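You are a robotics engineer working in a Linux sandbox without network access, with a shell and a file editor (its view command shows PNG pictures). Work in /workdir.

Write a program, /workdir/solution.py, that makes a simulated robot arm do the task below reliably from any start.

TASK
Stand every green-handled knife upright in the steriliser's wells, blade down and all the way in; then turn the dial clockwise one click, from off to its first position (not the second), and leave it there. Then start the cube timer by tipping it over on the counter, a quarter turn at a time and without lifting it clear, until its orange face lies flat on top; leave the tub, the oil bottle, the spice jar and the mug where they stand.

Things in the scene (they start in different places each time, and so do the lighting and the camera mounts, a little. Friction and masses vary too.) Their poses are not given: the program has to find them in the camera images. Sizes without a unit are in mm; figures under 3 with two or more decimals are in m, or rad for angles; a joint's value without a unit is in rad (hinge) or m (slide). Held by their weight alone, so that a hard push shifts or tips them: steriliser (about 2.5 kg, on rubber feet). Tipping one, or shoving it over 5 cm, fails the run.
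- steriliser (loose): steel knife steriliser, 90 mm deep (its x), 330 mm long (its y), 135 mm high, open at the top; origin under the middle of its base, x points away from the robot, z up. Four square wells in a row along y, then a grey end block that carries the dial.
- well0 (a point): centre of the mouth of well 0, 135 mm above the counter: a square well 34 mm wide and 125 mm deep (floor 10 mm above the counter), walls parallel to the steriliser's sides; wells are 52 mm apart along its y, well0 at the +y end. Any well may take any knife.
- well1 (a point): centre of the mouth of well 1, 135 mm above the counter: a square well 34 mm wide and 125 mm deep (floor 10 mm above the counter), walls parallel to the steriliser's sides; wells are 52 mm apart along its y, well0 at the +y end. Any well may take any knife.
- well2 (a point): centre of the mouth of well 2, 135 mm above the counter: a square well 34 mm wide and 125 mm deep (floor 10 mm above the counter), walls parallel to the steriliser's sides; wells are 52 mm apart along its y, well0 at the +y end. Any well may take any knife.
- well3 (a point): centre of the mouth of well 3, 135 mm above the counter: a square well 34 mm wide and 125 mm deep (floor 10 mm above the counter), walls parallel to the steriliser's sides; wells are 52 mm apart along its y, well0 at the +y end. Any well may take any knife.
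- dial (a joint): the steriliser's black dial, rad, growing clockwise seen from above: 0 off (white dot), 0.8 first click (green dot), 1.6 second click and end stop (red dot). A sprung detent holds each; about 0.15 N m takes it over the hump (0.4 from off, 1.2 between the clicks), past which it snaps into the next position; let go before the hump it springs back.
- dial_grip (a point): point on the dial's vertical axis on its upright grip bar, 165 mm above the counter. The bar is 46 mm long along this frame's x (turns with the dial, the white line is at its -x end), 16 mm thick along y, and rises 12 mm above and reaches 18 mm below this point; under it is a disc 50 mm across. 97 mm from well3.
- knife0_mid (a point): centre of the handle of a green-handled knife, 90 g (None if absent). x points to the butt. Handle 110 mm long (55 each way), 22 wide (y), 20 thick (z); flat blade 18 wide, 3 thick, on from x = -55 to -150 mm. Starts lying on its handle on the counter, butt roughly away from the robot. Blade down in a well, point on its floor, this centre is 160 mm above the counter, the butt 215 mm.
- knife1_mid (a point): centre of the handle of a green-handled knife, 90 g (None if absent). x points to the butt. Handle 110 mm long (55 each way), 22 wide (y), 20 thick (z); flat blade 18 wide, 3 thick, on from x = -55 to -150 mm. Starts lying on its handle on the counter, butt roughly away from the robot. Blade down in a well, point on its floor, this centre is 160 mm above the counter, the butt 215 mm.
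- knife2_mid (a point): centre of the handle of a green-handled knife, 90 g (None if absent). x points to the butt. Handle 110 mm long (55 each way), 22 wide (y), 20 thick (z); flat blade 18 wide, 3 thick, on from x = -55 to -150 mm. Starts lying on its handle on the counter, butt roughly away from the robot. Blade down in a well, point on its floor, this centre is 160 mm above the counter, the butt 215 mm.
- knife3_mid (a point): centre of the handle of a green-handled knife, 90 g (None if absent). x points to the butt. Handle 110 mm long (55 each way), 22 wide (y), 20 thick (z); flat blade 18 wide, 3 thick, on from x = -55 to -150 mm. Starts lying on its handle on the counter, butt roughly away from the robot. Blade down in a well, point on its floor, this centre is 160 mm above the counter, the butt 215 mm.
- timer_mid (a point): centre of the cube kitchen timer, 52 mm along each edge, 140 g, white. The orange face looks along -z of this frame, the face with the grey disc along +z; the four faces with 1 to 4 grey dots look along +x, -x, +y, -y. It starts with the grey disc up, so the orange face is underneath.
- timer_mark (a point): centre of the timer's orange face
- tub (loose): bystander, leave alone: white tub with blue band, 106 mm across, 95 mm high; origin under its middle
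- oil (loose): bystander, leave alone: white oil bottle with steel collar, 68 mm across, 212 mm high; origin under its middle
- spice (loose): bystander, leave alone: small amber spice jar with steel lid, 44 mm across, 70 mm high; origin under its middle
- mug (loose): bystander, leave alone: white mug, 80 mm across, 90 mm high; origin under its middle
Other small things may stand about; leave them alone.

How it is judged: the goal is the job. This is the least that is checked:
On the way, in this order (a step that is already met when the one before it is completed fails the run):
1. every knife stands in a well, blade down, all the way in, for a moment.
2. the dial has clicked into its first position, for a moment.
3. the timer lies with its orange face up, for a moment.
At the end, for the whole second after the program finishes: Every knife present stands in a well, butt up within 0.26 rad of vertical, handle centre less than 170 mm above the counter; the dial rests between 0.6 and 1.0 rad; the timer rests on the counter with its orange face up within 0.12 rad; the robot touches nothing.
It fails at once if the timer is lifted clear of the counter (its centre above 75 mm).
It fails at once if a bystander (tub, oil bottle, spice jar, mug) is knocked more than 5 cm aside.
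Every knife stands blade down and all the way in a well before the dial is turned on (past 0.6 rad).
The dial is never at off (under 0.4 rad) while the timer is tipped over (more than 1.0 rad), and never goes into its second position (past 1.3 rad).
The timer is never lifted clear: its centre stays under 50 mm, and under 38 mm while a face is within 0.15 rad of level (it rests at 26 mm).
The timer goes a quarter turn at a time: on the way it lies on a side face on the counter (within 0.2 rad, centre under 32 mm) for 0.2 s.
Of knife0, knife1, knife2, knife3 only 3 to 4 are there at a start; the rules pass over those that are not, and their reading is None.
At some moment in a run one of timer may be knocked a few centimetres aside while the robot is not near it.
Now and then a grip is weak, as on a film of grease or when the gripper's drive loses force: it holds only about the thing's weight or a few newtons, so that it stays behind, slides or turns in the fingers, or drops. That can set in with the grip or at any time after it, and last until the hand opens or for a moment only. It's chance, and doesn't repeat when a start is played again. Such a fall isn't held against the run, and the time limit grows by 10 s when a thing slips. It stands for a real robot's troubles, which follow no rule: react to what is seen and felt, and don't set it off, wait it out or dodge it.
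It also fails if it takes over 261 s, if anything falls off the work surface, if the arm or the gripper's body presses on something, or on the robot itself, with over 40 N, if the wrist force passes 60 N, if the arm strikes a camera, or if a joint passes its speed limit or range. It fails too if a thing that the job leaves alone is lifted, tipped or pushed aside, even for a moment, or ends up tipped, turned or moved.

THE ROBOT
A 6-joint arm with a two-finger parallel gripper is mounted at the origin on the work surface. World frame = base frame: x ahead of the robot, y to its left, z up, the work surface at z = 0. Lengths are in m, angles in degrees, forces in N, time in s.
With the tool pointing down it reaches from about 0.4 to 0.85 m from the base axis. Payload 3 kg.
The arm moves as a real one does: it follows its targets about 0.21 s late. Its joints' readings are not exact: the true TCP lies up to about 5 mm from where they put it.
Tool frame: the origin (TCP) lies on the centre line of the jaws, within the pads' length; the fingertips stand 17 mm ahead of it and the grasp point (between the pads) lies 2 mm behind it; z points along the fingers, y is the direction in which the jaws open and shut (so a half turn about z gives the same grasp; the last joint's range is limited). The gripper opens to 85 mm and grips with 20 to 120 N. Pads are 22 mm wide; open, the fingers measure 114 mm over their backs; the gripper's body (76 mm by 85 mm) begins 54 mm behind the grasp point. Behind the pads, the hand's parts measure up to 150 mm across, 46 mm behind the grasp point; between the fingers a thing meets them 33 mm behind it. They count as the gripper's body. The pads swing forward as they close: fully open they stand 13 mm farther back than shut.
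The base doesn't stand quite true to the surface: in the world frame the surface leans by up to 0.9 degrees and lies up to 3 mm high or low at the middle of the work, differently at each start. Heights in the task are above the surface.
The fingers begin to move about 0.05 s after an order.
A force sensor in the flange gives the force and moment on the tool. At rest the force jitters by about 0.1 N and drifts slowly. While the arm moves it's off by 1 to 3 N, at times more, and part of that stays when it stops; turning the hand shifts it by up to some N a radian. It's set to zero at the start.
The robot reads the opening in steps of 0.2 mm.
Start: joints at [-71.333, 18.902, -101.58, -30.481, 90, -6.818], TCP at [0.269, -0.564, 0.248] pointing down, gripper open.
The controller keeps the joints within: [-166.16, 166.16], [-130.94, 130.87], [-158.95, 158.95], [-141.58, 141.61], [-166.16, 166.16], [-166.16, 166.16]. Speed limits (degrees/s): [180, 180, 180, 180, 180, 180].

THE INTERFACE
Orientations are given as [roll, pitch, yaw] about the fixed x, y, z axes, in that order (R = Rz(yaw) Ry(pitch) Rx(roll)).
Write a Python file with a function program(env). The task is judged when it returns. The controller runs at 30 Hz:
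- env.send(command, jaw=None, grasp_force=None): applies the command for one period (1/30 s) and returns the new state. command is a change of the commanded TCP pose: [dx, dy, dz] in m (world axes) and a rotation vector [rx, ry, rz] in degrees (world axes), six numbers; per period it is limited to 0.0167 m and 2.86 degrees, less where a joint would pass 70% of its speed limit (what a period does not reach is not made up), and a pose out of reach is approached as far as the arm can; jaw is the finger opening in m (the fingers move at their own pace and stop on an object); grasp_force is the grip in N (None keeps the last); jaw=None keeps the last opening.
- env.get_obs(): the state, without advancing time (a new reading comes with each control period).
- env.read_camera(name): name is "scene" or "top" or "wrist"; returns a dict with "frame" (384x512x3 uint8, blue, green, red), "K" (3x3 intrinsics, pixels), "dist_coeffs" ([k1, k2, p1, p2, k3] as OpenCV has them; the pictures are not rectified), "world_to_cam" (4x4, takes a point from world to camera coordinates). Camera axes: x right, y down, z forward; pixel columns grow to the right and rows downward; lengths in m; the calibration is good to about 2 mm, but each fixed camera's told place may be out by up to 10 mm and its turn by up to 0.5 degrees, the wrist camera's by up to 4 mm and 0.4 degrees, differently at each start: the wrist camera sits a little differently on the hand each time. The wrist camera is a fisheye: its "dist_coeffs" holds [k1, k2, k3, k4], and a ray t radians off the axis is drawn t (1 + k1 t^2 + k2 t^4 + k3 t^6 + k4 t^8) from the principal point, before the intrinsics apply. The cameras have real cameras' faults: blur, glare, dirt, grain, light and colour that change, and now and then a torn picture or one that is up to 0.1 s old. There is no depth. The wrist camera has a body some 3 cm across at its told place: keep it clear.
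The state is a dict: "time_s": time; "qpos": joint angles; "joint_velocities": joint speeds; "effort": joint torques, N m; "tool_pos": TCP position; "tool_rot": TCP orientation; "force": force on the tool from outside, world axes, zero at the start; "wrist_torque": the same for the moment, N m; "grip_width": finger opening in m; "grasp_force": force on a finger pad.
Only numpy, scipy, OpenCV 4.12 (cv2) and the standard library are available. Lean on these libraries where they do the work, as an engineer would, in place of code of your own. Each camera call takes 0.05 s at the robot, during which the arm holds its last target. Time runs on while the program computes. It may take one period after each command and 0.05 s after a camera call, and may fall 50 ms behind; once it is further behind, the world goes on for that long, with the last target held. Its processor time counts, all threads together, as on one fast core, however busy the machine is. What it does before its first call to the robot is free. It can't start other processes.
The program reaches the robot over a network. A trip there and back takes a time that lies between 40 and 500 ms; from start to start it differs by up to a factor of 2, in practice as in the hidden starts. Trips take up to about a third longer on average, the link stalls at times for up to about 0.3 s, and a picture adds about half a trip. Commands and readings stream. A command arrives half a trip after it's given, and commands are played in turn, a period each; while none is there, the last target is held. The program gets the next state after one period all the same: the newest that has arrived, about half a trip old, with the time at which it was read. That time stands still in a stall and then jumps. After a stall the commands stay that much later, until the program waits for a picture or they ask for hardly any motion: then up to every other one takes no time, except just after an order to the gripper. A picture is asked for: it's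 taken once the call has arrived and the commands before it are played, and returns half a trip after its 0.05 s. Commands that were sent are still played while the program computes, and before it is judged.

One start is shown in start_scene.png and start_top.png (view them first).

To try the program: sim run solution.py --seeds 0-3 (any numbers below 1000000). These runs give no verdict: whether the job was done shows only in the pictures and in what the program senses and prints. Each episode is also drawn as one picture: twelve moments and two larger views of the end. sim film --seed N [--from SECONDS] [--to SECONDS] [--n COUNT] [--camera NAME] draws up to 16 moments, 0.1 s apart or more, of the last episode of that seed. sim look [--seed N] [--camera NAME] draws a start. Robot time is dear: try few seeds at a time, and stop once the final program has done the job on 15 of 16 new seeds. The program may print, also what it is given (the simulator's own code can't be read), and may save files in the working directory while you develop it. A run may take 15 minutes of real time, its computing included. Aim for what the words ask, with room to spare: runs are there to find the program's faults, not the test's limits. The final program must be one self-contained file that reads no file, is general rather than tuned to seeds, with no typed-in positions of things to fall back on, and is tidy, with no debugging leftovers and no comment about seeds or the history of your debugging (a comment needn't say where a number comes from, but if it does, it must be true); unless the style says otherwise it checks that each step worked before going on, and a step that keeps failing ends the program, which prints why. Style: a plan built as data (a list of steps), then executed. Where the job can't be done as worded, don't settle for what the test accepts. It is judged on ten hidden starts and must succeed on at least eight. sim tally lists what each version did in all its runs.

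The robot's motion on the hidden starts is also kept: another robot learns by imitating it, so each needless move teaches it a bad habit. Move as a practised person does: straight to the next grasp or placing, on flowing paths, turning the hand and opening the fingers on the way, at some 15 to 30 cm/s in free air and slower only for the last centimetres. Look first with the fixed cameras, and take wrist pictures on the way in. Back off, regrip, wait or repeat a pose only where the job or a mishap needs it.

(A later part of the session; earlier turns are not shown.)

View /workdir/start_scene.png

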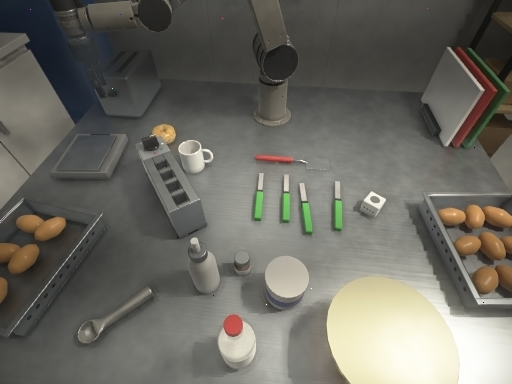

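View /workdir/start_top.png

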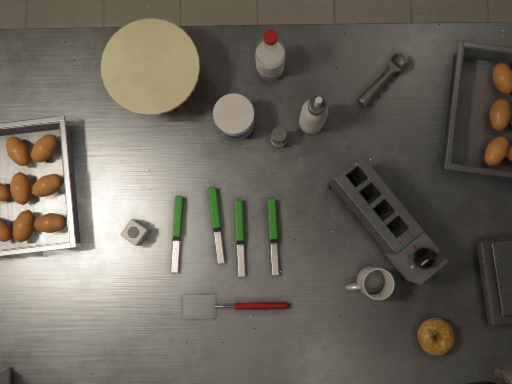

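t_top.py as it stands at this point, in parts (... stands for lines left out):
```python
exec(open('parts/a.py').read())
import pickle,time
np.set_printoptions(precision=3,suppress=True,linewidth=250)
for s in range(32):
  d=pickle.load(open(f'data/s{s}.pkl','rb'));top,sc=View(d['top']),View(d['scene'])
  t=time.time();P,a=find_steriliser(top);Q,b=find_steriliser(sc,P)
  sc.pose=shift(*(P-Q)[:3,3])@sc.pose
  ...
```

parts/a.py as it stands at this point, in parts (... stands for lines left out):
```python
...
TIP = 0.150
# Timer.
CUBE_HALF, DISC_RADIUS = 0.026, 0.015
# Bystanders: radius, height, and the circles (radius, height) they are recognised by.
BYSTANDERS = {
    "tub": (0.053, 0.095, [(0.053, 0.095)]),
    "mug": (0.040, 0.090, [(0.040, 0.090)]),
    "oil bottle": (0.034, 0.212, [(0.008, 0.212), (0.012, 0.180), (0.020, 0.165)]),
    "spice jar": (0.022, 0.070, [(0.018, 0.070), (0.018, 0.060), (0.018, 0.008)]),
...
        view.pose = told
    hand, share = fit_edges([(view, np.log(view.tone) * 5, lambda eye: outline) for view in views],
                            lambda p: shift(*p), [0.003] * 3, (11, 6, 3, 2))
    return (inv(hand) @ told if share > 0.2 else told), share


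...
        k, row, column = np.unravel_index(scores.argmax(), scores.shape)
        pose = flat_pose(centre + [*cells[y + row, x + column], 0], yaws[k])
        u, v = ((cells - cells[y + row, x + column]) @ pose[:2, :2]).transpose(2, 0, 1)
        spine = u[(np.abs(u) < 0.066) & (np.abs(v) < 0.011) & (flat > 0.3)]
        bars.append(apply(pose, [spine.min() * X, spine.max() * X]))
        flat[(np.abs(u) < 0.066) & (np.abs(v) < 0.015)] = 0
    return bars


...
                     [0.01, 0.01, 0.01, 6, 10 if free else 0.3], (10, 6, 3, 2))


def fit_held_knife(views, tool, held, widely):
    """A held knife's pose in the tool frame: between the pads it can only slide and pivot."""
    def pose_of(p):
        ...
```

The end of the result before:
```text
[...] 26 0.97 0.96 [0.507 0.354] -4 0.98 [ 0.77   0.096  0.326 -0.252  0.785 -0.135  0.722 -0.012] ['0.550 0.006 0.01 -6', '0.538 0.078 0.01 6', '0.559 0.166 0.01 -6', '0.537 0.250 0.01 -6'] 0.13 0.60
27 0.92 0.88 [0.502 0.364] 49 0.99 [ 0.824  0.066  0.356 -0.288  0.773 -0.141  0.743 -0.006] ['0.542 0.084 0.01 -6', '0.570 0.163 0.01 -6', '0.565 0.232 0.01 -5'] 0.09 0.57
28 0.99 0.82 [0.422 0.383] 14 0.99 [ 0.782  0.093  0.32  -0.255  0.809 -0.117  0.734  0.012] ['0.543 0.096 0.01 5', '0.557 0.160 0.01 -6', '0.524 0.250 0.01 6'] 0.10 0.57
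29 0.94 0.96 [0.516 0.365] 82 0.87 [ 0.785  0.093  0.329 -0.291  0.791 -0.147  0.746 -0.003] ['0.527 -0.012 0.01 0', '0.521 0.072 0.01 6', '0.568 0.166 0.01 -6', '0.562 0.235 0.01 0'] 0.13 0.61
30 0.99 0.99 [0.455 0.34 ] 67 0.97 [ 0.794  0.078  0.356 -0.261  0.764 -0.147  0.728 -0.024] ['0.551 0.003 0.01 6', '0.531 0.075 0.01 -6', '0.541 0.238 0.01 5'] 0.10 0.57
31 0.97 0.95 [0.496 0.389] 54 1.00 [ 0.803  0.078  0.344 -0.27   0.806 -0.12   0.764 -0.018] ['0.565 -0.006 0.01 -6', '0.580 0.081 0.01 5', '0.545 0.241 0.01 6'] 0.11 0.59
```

```bash
cd /workdir; python3 - <<'E'
s=open('parts/a.py').read()
s=s.replace('"mug": (0.040, 0.090','"mug": (0.062, 0.090').replace("# Bystanders: radius, height,","# Bystanders: radius (the mug's with its handle), height,").replace("and the circles (radius, height) they","and the circles (radius, height)\n# they")
s=s.replace("""        spine = u[(np.abs(u) < 0.066) & (np.abs(v) < 0.011) & (flat > 0.3)]
        bars.append(apply(pose, [spine.min() * X, spine.max() * X]))
        flat[(np.abs(u) < 0.066) & (np.abs(v) < 0.015)] = 0
""","""        covered = (np.abs(u) < 0.068) & (np.abs(v) < 0.015)
        points = cells[covered & (flat > 0.6)]
        along, middle = cv2.fitLine(points, cv2.DIST_L2, 0, 0.01, 0.01).reshape(2, 2)
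        extent = np.percentile((points - middle) @ along, [1, 99])
        bars.append(centre + np.c_[middle + np.outer(extent, along), [0, 0]])
        flat[covered] = 0
""")
open('parts/a.py','w').write(s)
E
cat > parts/b.py <<'E'

# ---------------------------------------------------------------- the arm

SHOULDER, UPPER_ARM, FOREARM, WRIST_LINK, SIDE_OFFSET, HAND = 0.2755, 0.3619, 0.3148, 0.232, 0.0742, 0.2099
JOINT_RANGE = np.array([166.1, 130.8, 158.9, 141.5, 166.1, 166.1])
FLANGE = Rotation.from_matrix([[0, 0, 1], [0, -1, 0], [1, 0, 0]])
FAST, NEAR, SLOW = 0.28, 0.12, 0.06         # m/s
TURN_RATE, JOINT_RATE = 75, 100             # degrees/s
MARGIN = 0.02                               # the clearance that is looked for

# Spheres (x, y, z, radius) around the hand in the tool frame: camera, body, knuckles and
# fingers. The fingers are meant to come close to things, so the margin is taken off theirs.
HAND_SPHERES = np.array(
    [(0.071, -0.011, -0.124, 0.020)]
    + [(0, 0, z, 0.044) for z in (-0.09, -0.14, -0.19, -0.24)]
    + [(0, y, z, 0.016) for y in (-0.052, 0.052) for z in (-0.05, -0.085)]
    + [(0, y, z, 0.016 - MARGIN) for y in (-0.024, 0.024) for z in (-0.025, -0.002)])


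def solve_arm(poses):
    """Joint angles, the place of joint 4, and the spare reach for each tool pose."""
    x_axis, z_axis = poses[:, :3, 0], poses[:, :3, 2]
    wrist = poses[:, :3, 3] - HAND * z_axis
    radius = np.maximum(np.hypot(wrist[:, 0], wrist[:, 1]), SIDE_OFFSET)
    q1 = np.arctan2(wrist[:, 1], wrist[:, 0]) - np.arcsin(SIDE_OFFSET / radius)
    out = np.c_[np.cos(q1), np.sin(q1), 0 * q1]
    side = np.cross(Z, out)
    q5 = np.arccos(np.clip(-np.vecdot(z_axis, side), -1, 1))
    pitch = np.pi / 2 - np.arctan2(np.vecdot(z_axis, out), -z_axis[:, 2])
    link = out * np.sin(pitch)[:, None] + np.outer(np.cos(pitch), Z)
    q6 = np.arctan2(np.vecdot(x_axis, np.cross(z_axis, link)), np.vecdot(x_axis, link))
    joint4 = wrist - WRIST_LINK * link
    u, v = np.vecdot(joint4, out), joint4[:, 2] - SHOULDER
    bend = np.arccos(np.clip((u * u + v * v - UPPER_ARM ** 2 - FOREARM ** 2) / (2 * UPPER_ARM * FOREARM), -1, 1))
    q2 = np.arctan2(u, v) - np.arctan2(FOREARM * np.sin(bend), UPPER_ARM + FOREARM * np.cos(bend))
    joints = np.degrees(np.c_[q1, q2, -bend, pitch - q2 - bend, q5, q6])
    return joints, joint4, UPPER_ARM + FOREARM - np.hypot(u, v)


def between(a, b, fractions):
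    """Poses on the straight line from a to b, the hand turning the way its joints allow."""
    q = solve_arm(np.array([a, b]))[0]
    ends = np.c_[q[:, 0], q[:, 1] - q[:, 2] + q[:, 3], q[:, 4] - 90, q[:, 5], [a[:3, 3], b[:3, 3]]]
    mixed = ends[0] + np.outer(fractions, ends[1] - ends[0])
    poses = np.tile(np.eye(4), (len(mixed), 1, 1))
    poses[:, :3, :3] = (Rotation.from_euler("ZYZ", mixed[:, :3], degrees=True) * FLANGE
                        * Rotation.from_rotvec(np.outer(mixed[:, 3], Z), degrees=True)).as_matrix()
    poses[:, :3, 3] = mixed[:, 4:]
    return poses


def trace(corners, count):
    fractions = np.arange(1, count + 1) / count
    return np.vstack([between(a, b, fractions) for a, b in zip(corners, corners[1:])])


def trajectory(start, legs):
    """A pose for each period along legs (pose, speed), with rounded corners and gentle ends."""
    count, window = 12, np.hanning(15)[1:-1]
    poses = np.vstack([[start], trace([start] + [pose for pose, _ in legs], count)])
    rotations = Rotation.from_matrix(poses[:, :3, :3])
    spans = np.max([np.linalg.norm(np.diff(poses[:, :3, 3], axis=0), axis=1)
                    / np.repeat([speed for _, speed in legs], count),
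                    np.degrees((rotations[1:] * rotations[:-1].inv()).magnitude()) / TURN_RATE,
                    np.abs(np.diff(solve_arm(poses)[0], axis=0)).max(axis=1) / JOINT_RATE], axis=0)
    times = np.append(0, np.cumsum(spans + 1e-6))
    quats = rotations.as_quat()
    quats[1:] *= np.cumprod(np.sign(np.vecdot(quats[1:], quats[:-1])))[:, None]
    ticks = DT * np.arange(-(len(window) // 2) + 1, np.ceil(times[-1] / DT) + len(window) // 2 + 1)
    track = np.array([np.interp(ticks, times, column) for column in np.c_[poses[:, :3, 3], quats].T])
    track = convolve1d(track, window / window.sum(), mode="nearest").T
    result = np.tile(np.eye(4), (len(track), 1, 1))
    result[:, :3, 3], result[:, :3, :3] = track[:, :3], Rotation.from_quat(track[:, 3:]).as_matrix()
    return result


class Arm:
    """Streams poses to the robot and keeps what it senses."""

    def __init__(self, env):
        self.env = env
        self.state = env.get_obs()
        self.target = self.pose
        self.jaw, self.grip_force = None, 20
        self.history = [self.state]
        self.resting = [self.state]          # states with the hand still and touching nothing
        self.mount_fix = np.eye(4)

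    @property
    def pose(self):
        pose = shift(*self.state["tool_pos"])
        pose[:3, :3] = self.rotation(self.state)
        return pose

    @property
    def width(self):
        return self.state["grip_width"]

    @staticmethod
    def rotation(state):
        return Rotation.from_euler("xyz", state["tool_rot"], degrees=True).as_matrix()

    def force(self, count=3):
        return np.mean([state["force"] for state in self.history[-count:]], axis=0)

    def force_gauge(self):
        """A function giving the force gained from now on, less what turning the hand adds."""
        design = np.vstack([np.c_[self.rotation(state), np.eye(3)] for state in self.resting])
        bias = np.linalg.lstsq(design, np.ravel([state["force"] for state in self.resting]), rcond=0.02)[0][:3]
        zero = self.force(5) - self.rotation(self.state) @ bias
        return lambda: self.force() - self.rotation(self.state) @ bias - zero

    def send(self, pose):
        spin = Rotation.from_matrix(pose[:3, :3] @ self.target[:3, :3].T).as_rotvec(degrees=True)
        self.state = self.env.send(np.append(pose[:3, 3] - self.target[:3, 3], spin),
                                   jaw=self.jaw, grasp_force=self.grip_force)
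        self.target = pose
        self.history.append(self.state)

    def move(self, legs, stop=None, jaw=None):
        """Follow the legs, setting the jaw once clear of the start. False if stop() cut it short."""
        start = self.target
        for pose in trajectory(start, legs):
            if jaw is not None and np.linalg.norm(self.state["tool_pos"] - start[:3, 3]) > 0.04:
                self.jaw = jaw
            self.send(pose)
            if stop and stop():
                return False
        if jaw is not None:
            self.jaw = jaw
        return True

    def wait(self, seconds, until=None):
        for _ in range(round(seconds / DT)):
            self.send(self.target)
            if until and until():
                return True
        return False

    def arrived(self):
        return np.linalg.norm(self.state["tool_pos"] - self.target[:3, 3]) < 0.003

    def close(self, force, widths, what):
        """Grip, and check that something of the right width is between the pads."""
        def stopped():
            earlier = self.history[-3]
            return self.width < widths[0] or (self.state["grasp_force"] > 0.3 * force
                                              and self.state["time_s"] > earlier["time_s"]
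                                              and abs(self.width - earlier["grip_width"]) < 0.0005)
        self.jaw, self.grip_force = 0.0, force
        self.wait(1.5, stopped)
        if not widths[0] < self.width < widths[1]:
            raise Failure(f"the fingers closed to {1000 * self.width:.0f} mm, which is not {what}")

    def release(self, opening):
        self.jaw = opening
        self.wait(0.2)

    def look(self, name, settle=0.0):
        self.wait(settle)
        view = View(self.env.read_camera(name))
        if name == "wrist":
            view.pose = view.pose @ self.mount_fix
        return view


# ---------------------------------------------------------------- the job

KNIFE_FORCE, DIAL_FORCE, TIMER_FORCE = 20, 20, 50
KNIFE_OPENING, KNIFE_WIDTHS = 0.042, (0.016, 0.027)
DIAL_OPENING, FULL_OPENING = 0.036, 0.085
BLOCKED = 12                                # N against the hand that stop a move


def upright(point, yaw):
    """A knife's pose, blade down, with its point at `point`."""
    return flat_pose(point, yaw) @ turn(Y, -90) @ shift(x=TIP)


class Job:
    """What is known about the scene, and the steps that act on it."""

    def __init__(self, env):
        self.arm = Arm(env)
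        self.camera_fix = {"top": np.eye(4), "scene": np.eye(4)}
        self.mount = self.steriliser = self.timer = None
        self.bystanders = []
        self.counter_points = []
        self.lying = []                      # knives still to pick up
        self.knife_places = []               # where the knives lay at first
        self.filled = []                     # wells that hold a knife
        self.held = None                     # pose of the knife in the hand, in the tool frame
        self.dial_angle = 0.0
        self.dial_on = False
        self.turns_left = 2
        self.roll_heading = None
        self.snags = 0

    # ---- knowledge

    def fixed_view(self, name):
        view = self.arm.look(name)
        view.pose = self.camera_fix[name] @ view.pose
        return view

    def wrist_fit(self, fit, least, what, settle=0.2):
        """Run fit(view) on a wrist picture, and on further ones if it fits badly."""
        for _ in range(3):
            result, quality = fit(self.arm.look("wrist", settle))
            if quality >= least:
                return result
        raise Failure(f"the wrist camera cannot make out {what}")

    def counter_height(self, point):
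        points = np.array(self.counter_points) - [*point[:2], 0]
        design = np.vstack([np.c_[points[:, :2], np.ones(len(points))], 0.12 * np.eye(3)[:2]])
        return np.linalg.lstsq(design, np.append(points[:, 2], [0, 0]))[0][2]

    def standing(self):
        return [self.steriliser @ upright([0, WELL_Y[well], RIM - WELL_DEPTH], 0) for well in self.filled]

    def steriliser_circles(self):
        return [(*apply(self.steriliser, y * Y)[:2], 0.06) for y in np.linspace(-0.12, 0.12, 5)]

    def next_well(self):
        return min(set(range(len(WELL_Y))) - set(self.filled))

    # ---- planning

    def clearance(self, poses, held=None, passing=False):
        """For each tool pose, the least room to things, with joint limits counted as distance."""
        poses = np.array(poses)
        joints, joint4, spare = solve_arm(poses)
        spheres = HAND_SPHERES
        if held is not None:
            knife = apply(held, np.outer([-TIP, -0.11, -0.07, 0.05], X))
            spheres = np.vstack([spheres, np.c_[knife, np.zeros(len(knife))]])
        centres = spheres[:, :3] @ poses[:, :3, :3].transpose(0, 2, 1) + poses[:, None, :3, 3]
        q1 = np.radians(joints[:, 0])
        motor = np.c_[np.sin(q1), -np.cos(q1), 0 * q1]
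        link = poses[:, :3, 3] - HAND * poses[:, :3, 2] - joint4
        arm = [joint4 + d * motor for d in (0, 0.06, 0.12)] + [joint4 + f * link for f in (0.33, 0.67)]
        centres = np.concatenate([centres, np.stack(arm, axis=1)], axis=1)
        radii = np.append(spheres[:, 3], [0.052, 0.052, 0.055, 0.04, 0.04])

        cylinders = self.bystanders + [(*apply(self.steriliser, DIAL_Y * Y)[:2], 0.025, DIAL_TOP)]
        if passing:
            cylinders += [(*pose[:2, 3], 0.025, 0.215) for pose in self.standing()]
        if passing or not self.dial_on:
            cylinders += [(*self.timer[:2, 3], 0.037, 2 * CUBE_HALF)]
        gaps = [np.stack([np.hypot(centres[..., 0] - x, centres[..., 1] - y) - r, centres[..., 2] - h], axis=-1)
                for x, y, r, h in cylinders]
        gaps.append(np.abs(apply(inv(self.steriliser), centres) - RIM / 2 * Z) - STERILISER_HALF)
        distance = np.min([centres[..., 2]] + [np.linalg.norm(np.maximum(gap, 0), axis=-1)
                                               + np.minimum(gap.max(axis=-1), 0) for gap in gaps], axis=0)
        return np.min([(distance - radii).min(axis=1), spare - 0.005,
                       0.002 * ((JOINT_RANGE - np.abs(joints)).min(axis=1) - 1),
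                       0.002 * (joints[:, 4] - 10)], axis=0)

    def risk(self, poses, **options):
        """0 with the full margin everywhere, 1 where something would just be touched."""
        return max(0.0, 1 - self.clearance(poses, **options).min() / MARGIN)

    def route(self, start, goal, held=None):
        """The shortest clear way through free air, as legs; it bows up or towards the base."""
        wanted = min(MARGIN, self.clearance([start, goal], held, passing=True).min() - 0.002)
        early, late = between(start, goal, [0.25, 0.75])
        options = []
        for rise_early, rise_late, inward in product(*[(0, 0.03, 0.07, 0.12, 0.2)] * 2, (0, 0.05, 0.1, -0.08)):
            corners = [start] + [shift(*(-inward * unit(pose[:2, 3])), rise) @ pose
                                 for pose, rise in ((early, rise_early), (late, rise_late))] + [goal]
            options.append((np.linalg.norm(np.diff(np.array(corners)[:, :3, 3], axis=0), axis=1).sum(), corners))
        best = (-np.inf, None)
        for _, corners in sorted(options, key=lambda option: option[0]):
            room = self.clearance(trace(corners, 10), held, passing=True).min()
            best = max(best, (room, corners), key=lambda option: option[0])
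            if room >= wanted:
                break
        if best[0] < min(wanted, 0.003) - 0.003:
            raise Failure("there is no clear way for the arm")
        return [(pose, FAST) for pose in best[1][1:]]

    def well_poses(self, well, yaw):
        """The knife above the well, with its shoulder near the mouth, and on the floor.

        It leans a little away from the hand and from the wells still to be filled, so that it
        comes to rest out of the way of the next knife.
        """
        mouth = self.steriliser @ shift(0, WELL_Y[well], RIM - 0.012) @ turn(X, -1.2) @ turn(Y, 3)
        return [mouth @ upright((0.012 - depth) * Z, yaw) for depth in (-0.025, 0.085, WELL_DEPTH - 0.002)]

    def plan_insertion(self, held, well):
        """The cost of the best way into a well for a knife held so, and its three tool poses."""
        options = []
        for yaw, cost in ((0, 0), (-5, 0.1), (-10, 0.3), (90, 0.6), (98, 0.7), (-90, 0.7), (180, 0.7)):
            poses = [pose @ inv(held) for pose in self.well_poses(well, yaw)]
            risk = self.risk(poses)
            options.append((cost + 2 * risk ** 2 if risk < 1 else np.inf, poses))
            if risk == 0:
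                break
        return min(options, key=lambda option: option[0])

    def plan_grasp(self, knife):
        """The tool's pose in the knife's frame. Its lean is shared between counter and well."""
        options = []
        for flip, tilt, along in product((0, 180), range(0, 51, 5), (0.004, 0.014, 0.024)):
            grasp = shift(along, 0, 0.0125) @ turn(Y, tilt) @ turn(Z, flip) @ lean(0)
            options.append((abs(tilt - 40) / 60 + 5 * abs(along - 0.014) + flip / 360, grasp))
        best = (np.inf, None)
        for cost, grasp in sorted(options, key=lambda option: option[0]):
            if cost >= best[0]:
                break
            risk = self.risk([shift(z=z) @ knife @ grasp for z in (0, 0.06)])
            if risk < 0.85:
                cost += 3 * risk ** 2 + min(self.plan_insertion(inv(grasp), self.next_well())[0], 5)
                best = min(best, (cost, grasp), key=lambda option: option[0])
        if best[1] is None:
            raise Failure("the knife lies where the hand has no room to grip it")
        return best[1]

    @staticmethod
    def tipped(cube, angle):
        """The cube's pose when tipped over its bottom edge on the +x side."""
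        return cube @ shift(CUBE_HALF, 0, -CUBE_HALF) @ turn(Y, angle) @ shift(-CUBE_HALF, 0, CUBE_HALF)

    @staticmethod
    def cube_grasp(tilt, back=0.0):
        return lean(tilt) @ shift(z=-0.008 - back)

    def plan_roll(self):
        """The timer's pose with x the way to roll it, and the hand's lean at the start of a roll.

        It is rolled towards the part of the counter that the knives have left free.
        """
        free = np.mean([pose[:3, 3] for pose in self.knife_places], axis=0) - self.timer[:3, 3]
        cubes = [self.timer @ turn(Z, 90 * k) for k in range(4)]
        if self.turns_left == 1:
            cubes = [max(cubes, key=lambda cube: cube[:3, 0] @ self.roll_heading)]
        options = []
        for cube, tilt, flip in product(cubes, (45, 40, 50, 35, 55), (0, 180)):
            grasp = self.cube_grasp(tilt) @ turn(Z, flip)
            risk = self.risk([self.tipped(cube @ shift(2 * CUBE_HALF * k), angle) @ grasp
                              for k in range(self.turns_left) for angle in (0, 90)])
            if risk < 1:
                cost = (2 * risk + abs(tilt - 45) / 100 + flip / 180
                        + angle_between(cube[:3, 0], free * [1, 1, 0]) / 90)
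                options.append((cost, cube, grasp))
        if not options:
            raise Failure("the hand has no room to tip the timer")
        return min(options, key=lambda option: option[0])[1:]

    # ---- steps

    def survey(self):
        """Find everything with the fixed cameras, then sight the wells on the way to the knives."""
        arm = self.arm
        top, scene, first = arm.look("top"), arm.look("scene"), arm.look("wrist")
        self.steriliser, share = find_steriliser(top)
        from_scene, scene_share = find_steriliser(scene, self.steriliser)
        if min(share, scene_share) < 0.6:
            raise Failure("the fixed cameras cannot make out the steriliser")
        self.camera_fix["scene"] = shift(*(self.steriliser - from_scene)[:3, 3])
        scene.pose = self.camera_fix["scene"] @ scene.pose
        self.timer, share = find_timer(top, scene, self.steriliser_circles())
        if share < 0.6:
            raise Failure("the fixed cameras cannot make out the timer")
        self.lying = find_knives(top, scene, [])
        self.knife_places = list(self.lying)
        if len(self.lying) < 3:
            raise Failure(f"only {len(self.lying)} knives are in sight")
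        knives = [(*apply(pose, x * X)[:2], 0.02) for pose in self.lying for x in np.linspace(-TIP, 0.05, 6)]
        self.bystanders = find_bystanders(
            top, scene, self.steriliser_circles() + knives + [(*self.timer[:2, 3], 0.05)])

        mount = inv(arm.pose) @ first.pose
        over_wells = self.steriliser @ shift(-0.04, WELL_Y.mean(), RIM + 0.11) @ turn(Z, 25) @ lean(0)
        arm.move(self.route(arm.target, over_wells), jaw=FULL_OPENING)
        view = arm.look("wrist", 0.2)
        camera = view.pose
        fitted = fit_mount([first, view], mount)
        view.pose = camera @ inv(mount) @ fitted
        self.steriliser, share = find_steriliser(view, self.steriliser)
        if share < 0.5:
            raise Failure("the wrist camera cannot make out the wells")
        self.mount, arm.mount_fix = fitted, inv(mount) @ fitted
        self.counter_points = [self.steriliser[:3, 3]]

    def pick_knife(self):
        arm = self.arm
        self.lying.sort(key=lambda pose: np.linalg.norm((pose - self.steriliser)[:2, 3]) - 10 * pose[2, 3])
        guess = self.lying[0]
        grasp = self.plan_grasp(guess)
        self.travel(shift(z=0.06) @ guess @ grasp, KNIFE_OPENING)
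        untouched = any(guess is place for place in self.knife_places)
        knife = self.wrist_fit(lambda view: fit_knife(view, guess, not untouched), 0.5, "the knife")
        if untouched:
            self.counter_points.append(knife[:3, 3] - HANDLE_HALF[2] * Z)
        if self.risk([knife @ grasp]) > 0.85:
            grasp = self.plan_grasp(knife)
        self.approach([(shift(z=0.03) @ knife @ grasp, NEAR), (knife @ grasp, SLOW)])
        arm.close(KNIFE_FORCE, KNIFE_WIDTHS, "a knife's handle")
        self.lying.pop(0)
        self.held = inv(grasp)

    def stand_knife(self):
        arm, well = self.arm, self.next_well()

        def lost():
            return arm.width < KNIFE_WIDTHS[0]

        def carry(legs):
            if not arm.move(legs, lost):
                raise Failure("the knife slipped out of the fingers")

        lifted = shift(z=0.04) @ arm.target
        cost, poses = self.plan_insertion(self.held, well)
        if cost == np.inf:
            return self.lay_knife(lifted)
        if np.linalg.norm((arm.target - poses[0])[:3, 3]) > 0.02:
            carry([(lifted, NEAR * 1.5)] + self.route(lifted, poses[0], self.held))
        if self.check_hold():
            cost, poses = self.plan_insertion(self.held, well)
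            if cost == np.inf:
                return self.lay_knife(shift(z=0.04) @ arm.target)
            carry([(shift(z=max(0, poses[0][2, 3] - arm.target[2, 3])) @ arm.target, NEAR), (poses[0], NEAR)])
        aside = self.steriliser[:3, :3] @ [(0, 0, 0), (0, 0.004, 0), (0, -0.004, 0),
                                           (0.005, 0, 0), (-0.005, 0, 0)][self.snags % 5]
        above, entering, seated = (shift(*aside) @ pose for pose in poses)
        try:
            self.approach([(entering, NEAR), (seated, SLOW)], fully=True)
            if self.sticks_out(arm.look("wrist"), seated @ self.held):
                raise Failure("the knife did not go all the way into the well")
        except Failure:
            self.snags += 1
            carry([(above, NEAR)])
            raise
        arm.release(0.034)
        self.held, self.snags = None, 0
        self.filled.append(well)
        self.way_out = seated @ shift(z=-0.065)

    def check_hold(self):
        """Look at the knife in the hand. If it has shifted, measure how it now sits and return True."""
        view = self.arm.look("wrist")
        held, share = fit_held_knife([view], view.pose @ inv(self.mount), self.held, False)
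        butt = apply(held - self.held, HANDLE_HALF[0] * X)
        if share > 0.6 and np.linalg.norm(butt) < 0.004:
            return False
        for _ in range(2):
            views = [self.arm.look("wrist", 0.2), self.fixed_view("scene")]
            if self.arm.width < KNIFE_WIDTHS[0]:
                raise Failure("the knife slipped out of the fingers")
            held, share = fit_held_knife(views, views[0].pose @ inv(self.mount), self.held, True)
            if share > 0.4:
                self.held = held
                return True
        raise Failure("the cameras cannot make out the knife in the hand")

    @staticmethod
    def sticks_out(view, knife):
        """Whether there is still handle beyond where the butt should be."""
        beyond = [(x, y, -HANDLE_HALF[2]) for x in (0.067, 0.071) for y in (-0.004, 0, 0.004)]
        side = np.sign(apply(inv(knife), view.pose[:3, 3])[2])
        return view.at(view.green, apply(knife, np.multiply(beyond, [1, 1, side]))).mean() > 3

    def lay_knife(self, lifted):
        """Lay a knife that cannot go into a well as it is held where it can be gripped anew."""
        arm = self.arm
        others = [pose[:2, 3] for pose in self.lying + [self.timer]]
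        options = []
        for place, yaw in product(self.knife_places, (0, 30, -30, 60, -60, 90, -90, 120, -120)):
            spot = apply(place, -0.04 * X)
            knife = flat_pose([*spot[:2], self.counter_height(spot) + 0.014], yaw) @ shift(x=0.04)
            span = apply(knife, np.outer(np.linspace(-TIP, 0.055, 8), X))[:, None, :2]
            crowding = max(0, 0.07 - np.linalg.norm(span - others, axis=2).min()) / 0.02
            risk = self.risk([knife @ inv(self.held)])
            if risk < 1:
                options.append((2 * risk + crowding + abs(yaw) / 120, knife))
        if not options:
            raise Failure("the knife can be neither stood in a well nor laid down as it is held")
        knife = min(options, key=lambda option: option[0])[1]
        down = knife @ inv(self.held)
        above = shift(z=0.05) @ down
        arm.move([(lifted, NEAR)] + self.route(lifted, above, self.held) + [(down, SLOW)])
        arm.wait(0.2)
        arm.release(KNIFE_OPENING)
        self.held, self.way_out = None, above
        self.lying.append(knife)
        raise Failure("the knife had to be laid down for a better grip")

    def turn_dial(self):
        arm = self.arm

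        def grasp(angle):
            return self.steriliser @ shift(0, DIAL_Y, 0.172) @ turn(Z, -angle) @ lean(0)

        def refit(view):
            outline = np.vstack([STERILISER_TOP, moved(shift(z=0.012), DIAL_DISC)])
            return fit_edges([(view, view.tone, lambda eye: outline)],
                             lambda p: self.steriliser @ shift(*p), [0.003, 0.003], (7, 4, 2))

        self.travel(shift(z=0.05) @ grasp(self.dial_angle), DIAL_OPENING)
        self.steriliser = self.wrist_fit(refit, 0.25, "the dial")
        self.count_knives()
        if self.lying:
            raise Failure("a knife is still not in a well")
        self.approach([(grasp(self.dial_angle), 1.5 * SLOW)])
        arm.close(DIAL_FORCE, (0.012, 0.021), "the dial's bar")
        self.sweep(lambda f: grasp(self.dial_angle + f * (DIAL_CLICK - self.dial_angle)), 1.2)
        arm.wait(0.2)
        arm.release(DIAL_OPENING)
        self.way_out = shift(z=0.06) @ arm.target
        angle = self.wrist_fit(lambda view: read_dial(view, self.steriliser @ shift(0, DIAL_Y, DIAL_TOP)),
                               0.8, "the dial's white line", settle=0)
        self.dial_angle = 0.0 if angle < DIAL_CLICK / 2 else DIAL_CLICK
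        if abs(angle - DIAL_CLICK) > 15:
            raise Failure(f"the dial stands at {angle:.0f} degrees, not at its first click")
        self.dial_on = True

    def reach_timer(self):
        """Bring the open hand around the timer, which may have been knocked aside meanwhile."""
        for _ in range(3):
            cube, grasp = self.plan_roll()
            self.travel(shift(z=0.03) @ cube @ grasp @ shift(z=-0.075), FULL_OPENING)
            guess = shift(*cube[:2, 3], self.counter_height(cube[:3, 3]) + CUBE_HALF)
            self.timer = self.wrist_fit(lambda view: find_timer_near(view, guess, self.turns_left == 2),
                                        0.5, "the timer")
            self.timer, self.timer_grasp = self.plan_roll()
            tool = self.timer @ self.timer_grasp
            if np.linalg.norm((self.timer - cube)[:2, 3]) < 0.06:
                break
        ahead = tool @ shift(z=-0.055)
        if angle_between(self.timer[:3, 0], cube[:3, 0]) > 20:
            ahead = shift(z=0.02) @ ahead @ shift(z=-0.015)
        self.gauge = self.approach([(ahead, NEAR), (tool, 1.5 * SLOW)])

    def swing_back(self):
        """Swing the open hand back over the timer for the next quarter turn."""
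        self.sweep(lambda f: self.timer @ turn(Y, 90 * (1 - f)) @ self.timer_grasp
                   @ shift(z=-0.008 * np.sin(np.pi * f)), 2.0)
        self.arm.wait(0.1)

    def tip_timer(self):
        """Roll the timer a quarter turn over its bottom edge, keeping that edge pressed on the counter."""
        arm, cube, sink = self.arm, self.timer, 0.0
        arm.close(TIMER_FORCE, (0.047, 0.057), "the timer")

        def pose_at(fraction):
            nonlocal sink
            sink = np.clip(sink + np.clip(PRESS_GAIN * (PRESS - self.gauge()[2]), -0.008, 0.003) * DT, -0.008, 0.006)
            return shift(z=-sink) @ self.tipped(cube, 90 * fraction) @ self.timer_grasp

        self.roll_heading = cube[:3, 0]
        self.timer = cube @ shift(x=2 * CUBE_HALF)
        self.sweep(pose_at, 3.0)
        arm.wait(0.2)
        arm.release(FULL_OPENING)
        if self.turns_left == 2:
            self.wrist_fit(lambda view: (None, disc_score(view, self.tipped(cube, 90))),
                           0.3, "the grey disc on the timer's side", settle=0.1)
        else:
            arm.move([(arm.target @ shift(z=-0.05), NEAR), (self.timer @ shift(z=0.13) @ turn(Y, 60) @ self.timer_grasp, FAST)])
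            self.wrist_fit(lambda view: (None, shows_orange(view, self.timer, Z)), True, "the orange face on top")
        self.turns_left -= 1

    # ---- moves shared by the steps

    def travel(self, goal, jaw):
        """Leave the last place by its way out and go on through free air, in one motion."""
        start, legs = self.arm.target, []
        if self.way_out is not None:
            start, legs = self.way_out, [(self.way_out, 1.5 * NEAR)]
        legs += self.route(start, goal)
        self.way_out = None
        self.arm.move(legs, jaw=jaw)

    def approach(self, legs, fully=False):
        """Go the last stretch from rest, stopping if the hand runs into something."""
        arm = self.arm
        arm.wait(3 * DT)
        arm.resting.append(arm.state)
        gauge = arm.force_gauge()

        def blocked():
            return np.linalg.norm(gauge()) > BLOCKED

        if arm.move(legs, blocked):
            arm.wait(1.0 if fully else 0.1, lambda: arm.arrived() or blocked())
        if blocked():
            arm.move([(shift(z=0.005) @ arm.pose, FAST)])
            raise Failure("the hand ran into something on its way in")
        return gauge

    def sweep(self, pose_at, seconds):
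        """Follow pose_at(0..1), easing in and out, and merging into it from the present target."""
        count = round(seconds / DT)
        offset = (self.arm.target - pose_at(0))[:3, 3]
        for fraction in np.sin(np.linspace(0, np.pi / 2, count + 1)[1:]) ** 2:
            self.arm.send(shift(*(offset * (1 - fraction))) @ pose_at(fraction))

    # ---- taking stock after a mishap

    def count_knives(self):
        top = self.fixed_view("top")
        self.lying = find_knives(top, self.fixed_view("scene"), self.standing())

    def recover(self):
        raise SystemExit


PRESS, PRESS_GAIN = 4.0, 0.0003


@dataclass
class Step:
    name: str
    run: callable


def make_plan(job):
    """The steps that are left, given what has been done."""
    if job.mount is None:
        return [Step("survey the counter", job.survey)]
    plan, number = [], len(job.filled)
    if job.held is not None:
        number += 1
        plan.append(Step(f"stand knife {number} in a well", job.stand_knife))
    for number in range(number + 1, number + 1 + len(job.lying)):
        plan += [Step(f"pick up knife {number}", job.pick_knife),
                 Step(f"stand knife {number} in a well", job.stand_knife)]
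    if not job.dial_on:
        plan.append(Step("turn the dial one click", job.turn_dial))
    if job.turns_left:
        plan.append(Step("reach for the timer", job.reach_timer))
    if job.turns_left == 2:
        plan += [Step("tip the timer onto its side", job.tip_timer),
                 Step("swing the hand back", job.swing_back)]
    if job.turns_left:
        plan.append(Step("tip the timer orange face up", job.tip_timer))
    return plan


def program(env):
    job, failures = Job(env), {}
    job.way_out=None
    while plan := make_plan(job):
        for step in plan:
            try:
                step.run()
                print(f"done: {step.name}")
            except Failure as failure:
                failures[step.name] = failures.get(step.name, 0) + 1
                print(f"failed: {step.name}: {failure}")
                return
E
cat > parts/dev.py <<'E'


import pickle as _pk, builtins as _b, traceback as _tb, zlib as _z
np.set_printoptions(precision=1,suppress=True,linewidth=200)
_L={'log':[],'pics':[],'calls':[],'ev':[]}
def print(*a):
    t=_L['log'][-1]['time_s'] if _L['log'] else 0
    _L['ev'].append((len(_L['log']),' '.join(map(str,a))));_b.print('%5.1f'%t,*a)
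def _fmt(r):
    if isinstance(r,np.ndarray) and r.shape==(4,4): return '%s %s'%(r[:3,3]*1e3,Rotation.from_matrix(r[:3,:3]).as_euler('xyz',degrees=True))
    if isinstance(r,(tuple,list)): return ' '.join(map(_fmt,r))
    return '%.2f'%r
def _wrap(n):
    f=globals()[n]
    def g(*a):
        r=f(*a)
        ser=lambda x:('view',x.idx,x.pose) if isinstance(x,View) else [ser(y) for y in x] if isinstance(x,list) else x
        _L['calls'].append((n,[ser(x) for x in a],r))
        _L['ev'].append((len(_L['log']),'   %s #%d %s'%(n,len(_L['pics'])-1,_fmt((inv(a[2])@r[0],r[1]) if n=='fit_held_knife' else r))))
        return r
    globals()[n]=g
for _n in 'fit_mount find_steriliser fit_knife fit_held_knife read_dial find_timer find_timer_near disc_score find_knives'.split(): _wrap(_n)
_vi=View.__init__
def _init(s,shot): _vi(s,shot);s.idx=len(_L['pics'])-1
View.__init__=_init
_send=Arm.send
def _s(s,pose):
    _send(s,pose);_L['log'].append(dict(s.state,cmd=pose,jaw=s.jaw))
Arm.send=_s
class _Env:
    def __init__(s,e): s.e=e;s.send=e.send;s.get_obs=e.get_obs
    def read_camera(s,n):
        d=s.e.read_camera(n);_L['pics'].append(dict(d,name=n,i=len(_L['log'])));return d
_prog=program
def program(env):
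    try:_prog(_Env(env))
    except Exception: _b.print(_tb.format_exc())
    finally:
        tag='%08x'%_z.crc32(np.asarray(_L['pics'][0]['world_to_cam']).tobytes())
        _pk.dump(_L,open(f'/workdir/data/run_{tag}.pkl','wb'));_b.print('TAG',tag)
E
python3 - <<'E'
s=open('/workdir/parts/a.py').read()
s=s.replace("return (inv(hand) @ told if share > 0.2 else told), share","return inv(hand) @ told if share > 0.2 else told")
open('/workdir/parts/a.py','w').write(s)
E
cat parts/a.py parts/b.py > solution.py
cat > go.sh <<'E'
#!/bin/bash
# usage: go.sh seeds [extra-file]
cd /workdir; cat solution.py parts/dev.py $2 > dev.py; sim run dev.py --seeds $1 > last.log 2>&1
python3 - <<'P'
import re,os
t=open('last.log').read()
for blk in re.split(r'(?m)^(?=seed \d+:)',t):
    m=re.match(r'seed (\d+):',blk);g=re.search(r'TAG (\w{8})',blk)
    if m and g: os.replace(f'data/run_{g[1]}.pkl',f'data/r{m[1]}.pkl')
P
grep -v "TAG\|done: [spr]" last.log
E
cat > ev.py <<'E'
import pickle,sys,cv2,numpy as np
for s in sys.argv[1:]:
  L=pickle.load(open(f'data/r{s}.pkl','rb'));print('seed',s)
  for i,e in L['ev']:print(i,'%.1f'%L['log'][max(i-1,0)]['time_s'],e)
I=[cv2.putText(p['frame'].copy(),str(k),(5,25),0,.8,(0,0,255),2) for k,p in enumerate(L['pics'])][3:][-24:]
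while len(I)%4:I.append(I[0]*0)
cv2.imwrite('m.png',np.vstack([np.hstack(I[k:k+4]) for k in range(0,len(I),4)]))
E
chmod +x go.sh
cat > t_plan.py <<'E'
from solution import *
import pickle,time
np.set_printoptions(precision=3,suppress=True,linewidth=250)
class E:
  def __init__(s,d):s.d=d
  def get_obs(s):return s.d['obs']
  def read_camera(s,n):return s.d[n]
  def send(s,*a,**k):raise StopIteration
def job(s):
  j=Job(E(pickle.load(open(f'data/s{s}.pkl','rb'))))
  try:j.survey()
  except StopIteration:pass
  return j
if __name__=='__main__':
 for s in range(32):
  j=job(s);o='';t=time.time()
  for k in sorted(j.lying,key=lambda k:k[1,3]):
    g=j.plan_grasp(k);c,P=j.plan_insertion(inv(g),j.next_well())
    r=j.route(shift(z=.04)@k@g,P[0],inv(g))
    o+='| t%d s%d c%d  y%d c%d q4 %d z%.2f %.2f'%(angle_between(g[:3,2],-Z)+.1,g[0,3]*1e3,j.clearance([k@g])[0]*1e3,round(heading(P[0][:,2])-heading(j.steriliser[:,0])),j.clearance(P).min()*1e3,solve_arm(np.array(P))[0][:,3].min(),r[0][0][2,3],r[1][0][2,3])
    j.filled.append(j.next_well())
  j.dial_on=True;c,g=j.plan_roll()
  print(s,o,'T %d %d'%(heading(c[:,0]),angle_between(g[:3,2],-Z)+.1),'%.2f'%(time.time()-t))
E
python3 t_plan.py
```

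```text
0 | t25 s14 c22  y-1 c18 q4 -121 z0.16 0.33| t40 s14 c20  y-1 c40 q4 -111 z0.16 0.33| t40 s14 c28  y-1 c34 q4 -119 z0.16 0.33| t40 s14 c28  y-1 c24 q4 -128 z0.16 0.33 T -96 45 0.13
1 | t40 s14 c25  y-1 c43 q4 -118 z0.16 0.33| t40 s14 c28  y-1 c27 q4 -126 z0.16 0.33| t45 s14 c27  y-1 c28 q4 -126 z0.16 0.33 T -80 45 0.09
2 | t40 s4 c18  y-1 c36 q4 -108 z0.16 0.32| t40 s14 c28  y-1 c46 q4 -115 z0.16 0.33| t40 s14 c28  y-1 c32 q4 -124 z0.16 0.33| t40 s24 c28  y-1 c17 q4 -131 z0.16 0.34 T -19 45 0.12
3 | t40 s14 c28  y-1 c44 q4 -118 z0.16 0.33| t40 s14 c28  y-1 c29 q4 -125 z0.16 0.33| t45 s14 c27  y-1 c30 q4 -125 z0.16 0.33 T -85 45 0.09
4 | t30 s14 c19  y-1 c30 q4 -114 z0.16 0.33| t40 s14 c28  y-1 c46 q4 -110 z0.16 0.33| t40 s14 c28  y-1 c43 q4 -118 z0.16 0.33 T -13 40 0.09
5 | t40 s14 c28  y-1 c46 q4 -105 z0.16 0.33| t40 s14 c28  y-1 c40 q4 -114 z0.16 0.33| t40 s14 c28  y-1 c32 q4 -122 z0.16 0.33 T -37 45 0.09
6 | t40 s14 c28  y-1 c46 q4 -110 z0.16 0.33| t40 s14 c28  y-1 c39 q4 -118 z0.16 0.33| t40 s14 c28  y-1 c29 q4 -125 z0.16 0.33 T -47 45 0.08
7 | t40 s14 c28  y-1 c46 q4 -106 z0.16 0.33| t40 s4 c23  y-1 c35 q4 -116 z0.16 0.32| t40 s14 c28  y-1 c33 q4 -123 z0.16 0.33 T -30 45 0.09
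8 | t25 s14 c21  y-6 c15 q4 -132 z0.16 0.33| t40 s14 c28  y-1 c29 q4 -125 z0.16 0.33| t45 s14 c27  y-1 c30 q4 -125 z0.16 0.33| t45 s24 c27  y-1 c19 q4 -130 z0.16 0.34 T -37 45 0.18
9 | t40 s14 c18  y-1 c40 q4 -110 z0.16 0.33| t40 s14 c28  y-1 c28 q4 -118 z0.16 0.33| t40 s14 c28  y-1 c25 q4 -125 z0.16 0.33| t40 s14 c28  y-1 c17 q4 -131 z0.16 0.33 T -71 45 0.11
10 | t40 s14 c28  y-1 c33 q4 -102 z0.16 0.33| t40 s14 c28  y-1 c46 q4 -111 z0.16 0.33| t40 s14 c28  y-1 c40 q4 -119 z0.16 0.33 T -52 45 0.09
11 | t40 s14 c28  y-1 c46 q4 -110 z0.16 0.33| t25 s4 c22  y91 c16 q4 -114 z0.16 0.32| t40 s4 c25  y-1 c21 q4 -129 z0.16 0.32| t45 s14 c27  y-1 c22 q4 -129 z0.16 0.33 T -73 45 0.21
12 | t40 s14 c28  y-1 c46 q4 -108 z0.16 0.33| t40 s14 c25  y-1 c45 q4 -117 z0.16 0.33| t40 s14 c28  y-1 c26 q4 -127 z0.16 0.33| t45 s14 c27  y-1 c24 q4 -128 z0.16 0.33 T -50 45 0.11
13 | t40 s14 c25  y-1 c46 q4 -102 z0.16 0.33| t40 s14 c28  y-1 c41 q4 -110 z0.16 0.33| t40 s14 c28  y-1 c36 q4 -119 z0.16 0.33 T -55 45 0.08
14 | t40 s4 c17  y-1 c36 q4 -110 z0.16 0.32| t40 s14 c28  y-1 c31 q4 -116 z0.16 0.33| t40 s14 c28  y-1 c24 q4 -124 z0.16 0.33 T -96 45 0.08
15 | t35 s4 c22  y-1 c27 q4 -110 z0.16 0.32| t40 s14 c28  y-1 c44 q4 -111 z0.16 0.33| t40 s14 c28  y-1 c40 q4 -119 z0.16 0.33| t40 s14 c28  y-1 c23 q4 -128 z0.16 0.33 T -60 45 0.10
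16 | t20 s24 c28  y-6 c17 q4 -129 z0.16 0.34| t40 s14 c28  y-1 c38 q4 -118 z0.16 0.33| t40 s14 c28  y-1 c27 q4 -126 z0.16 0.33| t45 s14 c27  y-1 c28 q4 -126 z0.16 0.33 T -23 45 0.15
17 | t40 s14 c25  y-1 c45 q4 -108 z0.16 0.33| t40 s14 c28  y-1 c34 q4 -116 z0.16 0.33| t40 s14 c28  y-1 c31 q4 -124 z0.16 0.33 T -102 45 0.08
18 | t30 s14 c18  y-1 c40 q4 -118 z0.16 0.33| t40 s14 c28  y-1 c46 q4 -114 z0.16 0.33| t40 s14 c28  y-1 c34 q4 -123 z0.16 0.33 T -72 45 0.09
19 | t40 s14 c28  y-1 c46 q4 -103 z0.16 0.33| t40 s14 c28  y-1 c46 q4 -112 z0.16 0.33| t40 s14 c28  y-1 c37 q4 -121 z0.16 0.33 T -103 45 0.08
20 | t40 s4 c21  y-1 c35 q4 -116 z0.16 0.32| t40 s14 c21  y-1 c35 q4 -122 z0.16 0.33| t40 s14 c28  y-1 c19 q4 -130 z0.16 0.33| t45 s14 c27  y-1 c21 q4 -129 z0.16 0.33 T -72 45 0.12
21 | t40 s4 c19  y-1 c36 q4 -101 z0.16 0.32| t40 s14 c25  y-1 c46 q4 -109 z0.16 0.33| t40 s14 c28  y-1 c45 q4 -117 z0.16 0.33| t40 s14 c28  y-1 c28 q4 -126 z0.16 0.33 T -53 45 0.11
22 | t40 s14 c28  y-1 c37 q4 -116 z0.16 0.33| t40 s14 c28  y-1 c31 q4 -124 z0.16 0.33| t40 s14 c28  y-1 c17 q4 -131 z0.16 0.33| t45 s14 c27  y-1 c20 q4 -130 z0.16 0.33 T -77 45 0.12
23 | t40 s14 c17  y-1 c46 q4 -103 z0.16 0.33| t40 s14 c28  y-1 c46 q4 -112 z0.16 0.33| t40 s14 c28  y-1 c39 q4 -120 z0.16 0.33 T -46 45 0.08
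24 | t40 s4 c17  y-1 c36 q4 -116 z0.16 0.32| t40 s4 c24  y-1 c31 q4 -124 z0.16 0.32| t40 s4 c20  y-6 c23 q4 -128 z0.16 0.32| t45 s14 c27  y-1 c18 q4 -131 z0.16 0.33 T -61 45 0.13
25 | t40 s14 c28  y-1 c46 q4 -115 z0.16 0.33| t40 s14 c28  y-1 c34 q4 -123 z0.16 0.33| t40 s14 c28  y-1 c18 q4 -131 z0.16 0.33| t45 s14 c27  y-1 c20 q4 -130 z0.16 0.33 T -65 45 0.12
26 | t25 s14 c21  y-11 c14 q4 -126 z0.16 0.33| t40 s4 c24  y-1 c18 q4 -126 z0.16 0.32| t40 s14 c20  y-1 c16 q4 -132 z0.16 0.33| t45 s14 c27  y-1 c18 q4 -131 z0.16 0.33 T -94 45 0.19
27 | t40 s14 c28  y-1 c41 q4 -106 z0.16 0.33| t40 s14 c28  y-1 c43 q4 -114 z0.16 0.33| t40 s14 c28  y-1 c36 q4 -122 z0.16 0.33 T -40 45 0.08
28 | t40 s14 c27  y-1 c46 q4 -101 z0.16 0.33| t40 s14 c24  y-1 c46 q4 -109 z0.16 0.33| t40 s14 c28  y-1 c42 q4 -118 z0.16 0.33 T -75 45 0.08
29 | t40 s14 c28  y-1 c41 q4 -113 z0.16 0.33| t40 s14 c28  y-1 c37 q4 -121 z0.16 0.33| t40 s14 c23  y-1 c20 q4 -130 z0.16 0.33| t45 s14 c27  y-1 c20 q4 -130 z0.16 0.33 T -97 45 0.11
30 | t40 s14 c22  y-1 c41 q4 -117 z0.16 0.33| t40 s14 c28  y-1 c29 q4 -125 z0.16 0.33| t45 s14 c27  y-1 c30 q4 -125 z0.16 0.33 T -22 45 0.09
31 | t40 s4 c19  y-1 c36 q4 -107 z0.16 0.32| t40 s4 c21  y-1 c23 q4 -114 z0.16 0.32| t40 s14 c28  y-1 c27 q4 -121 z0.16 0.33 T -35 45 0.08
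```

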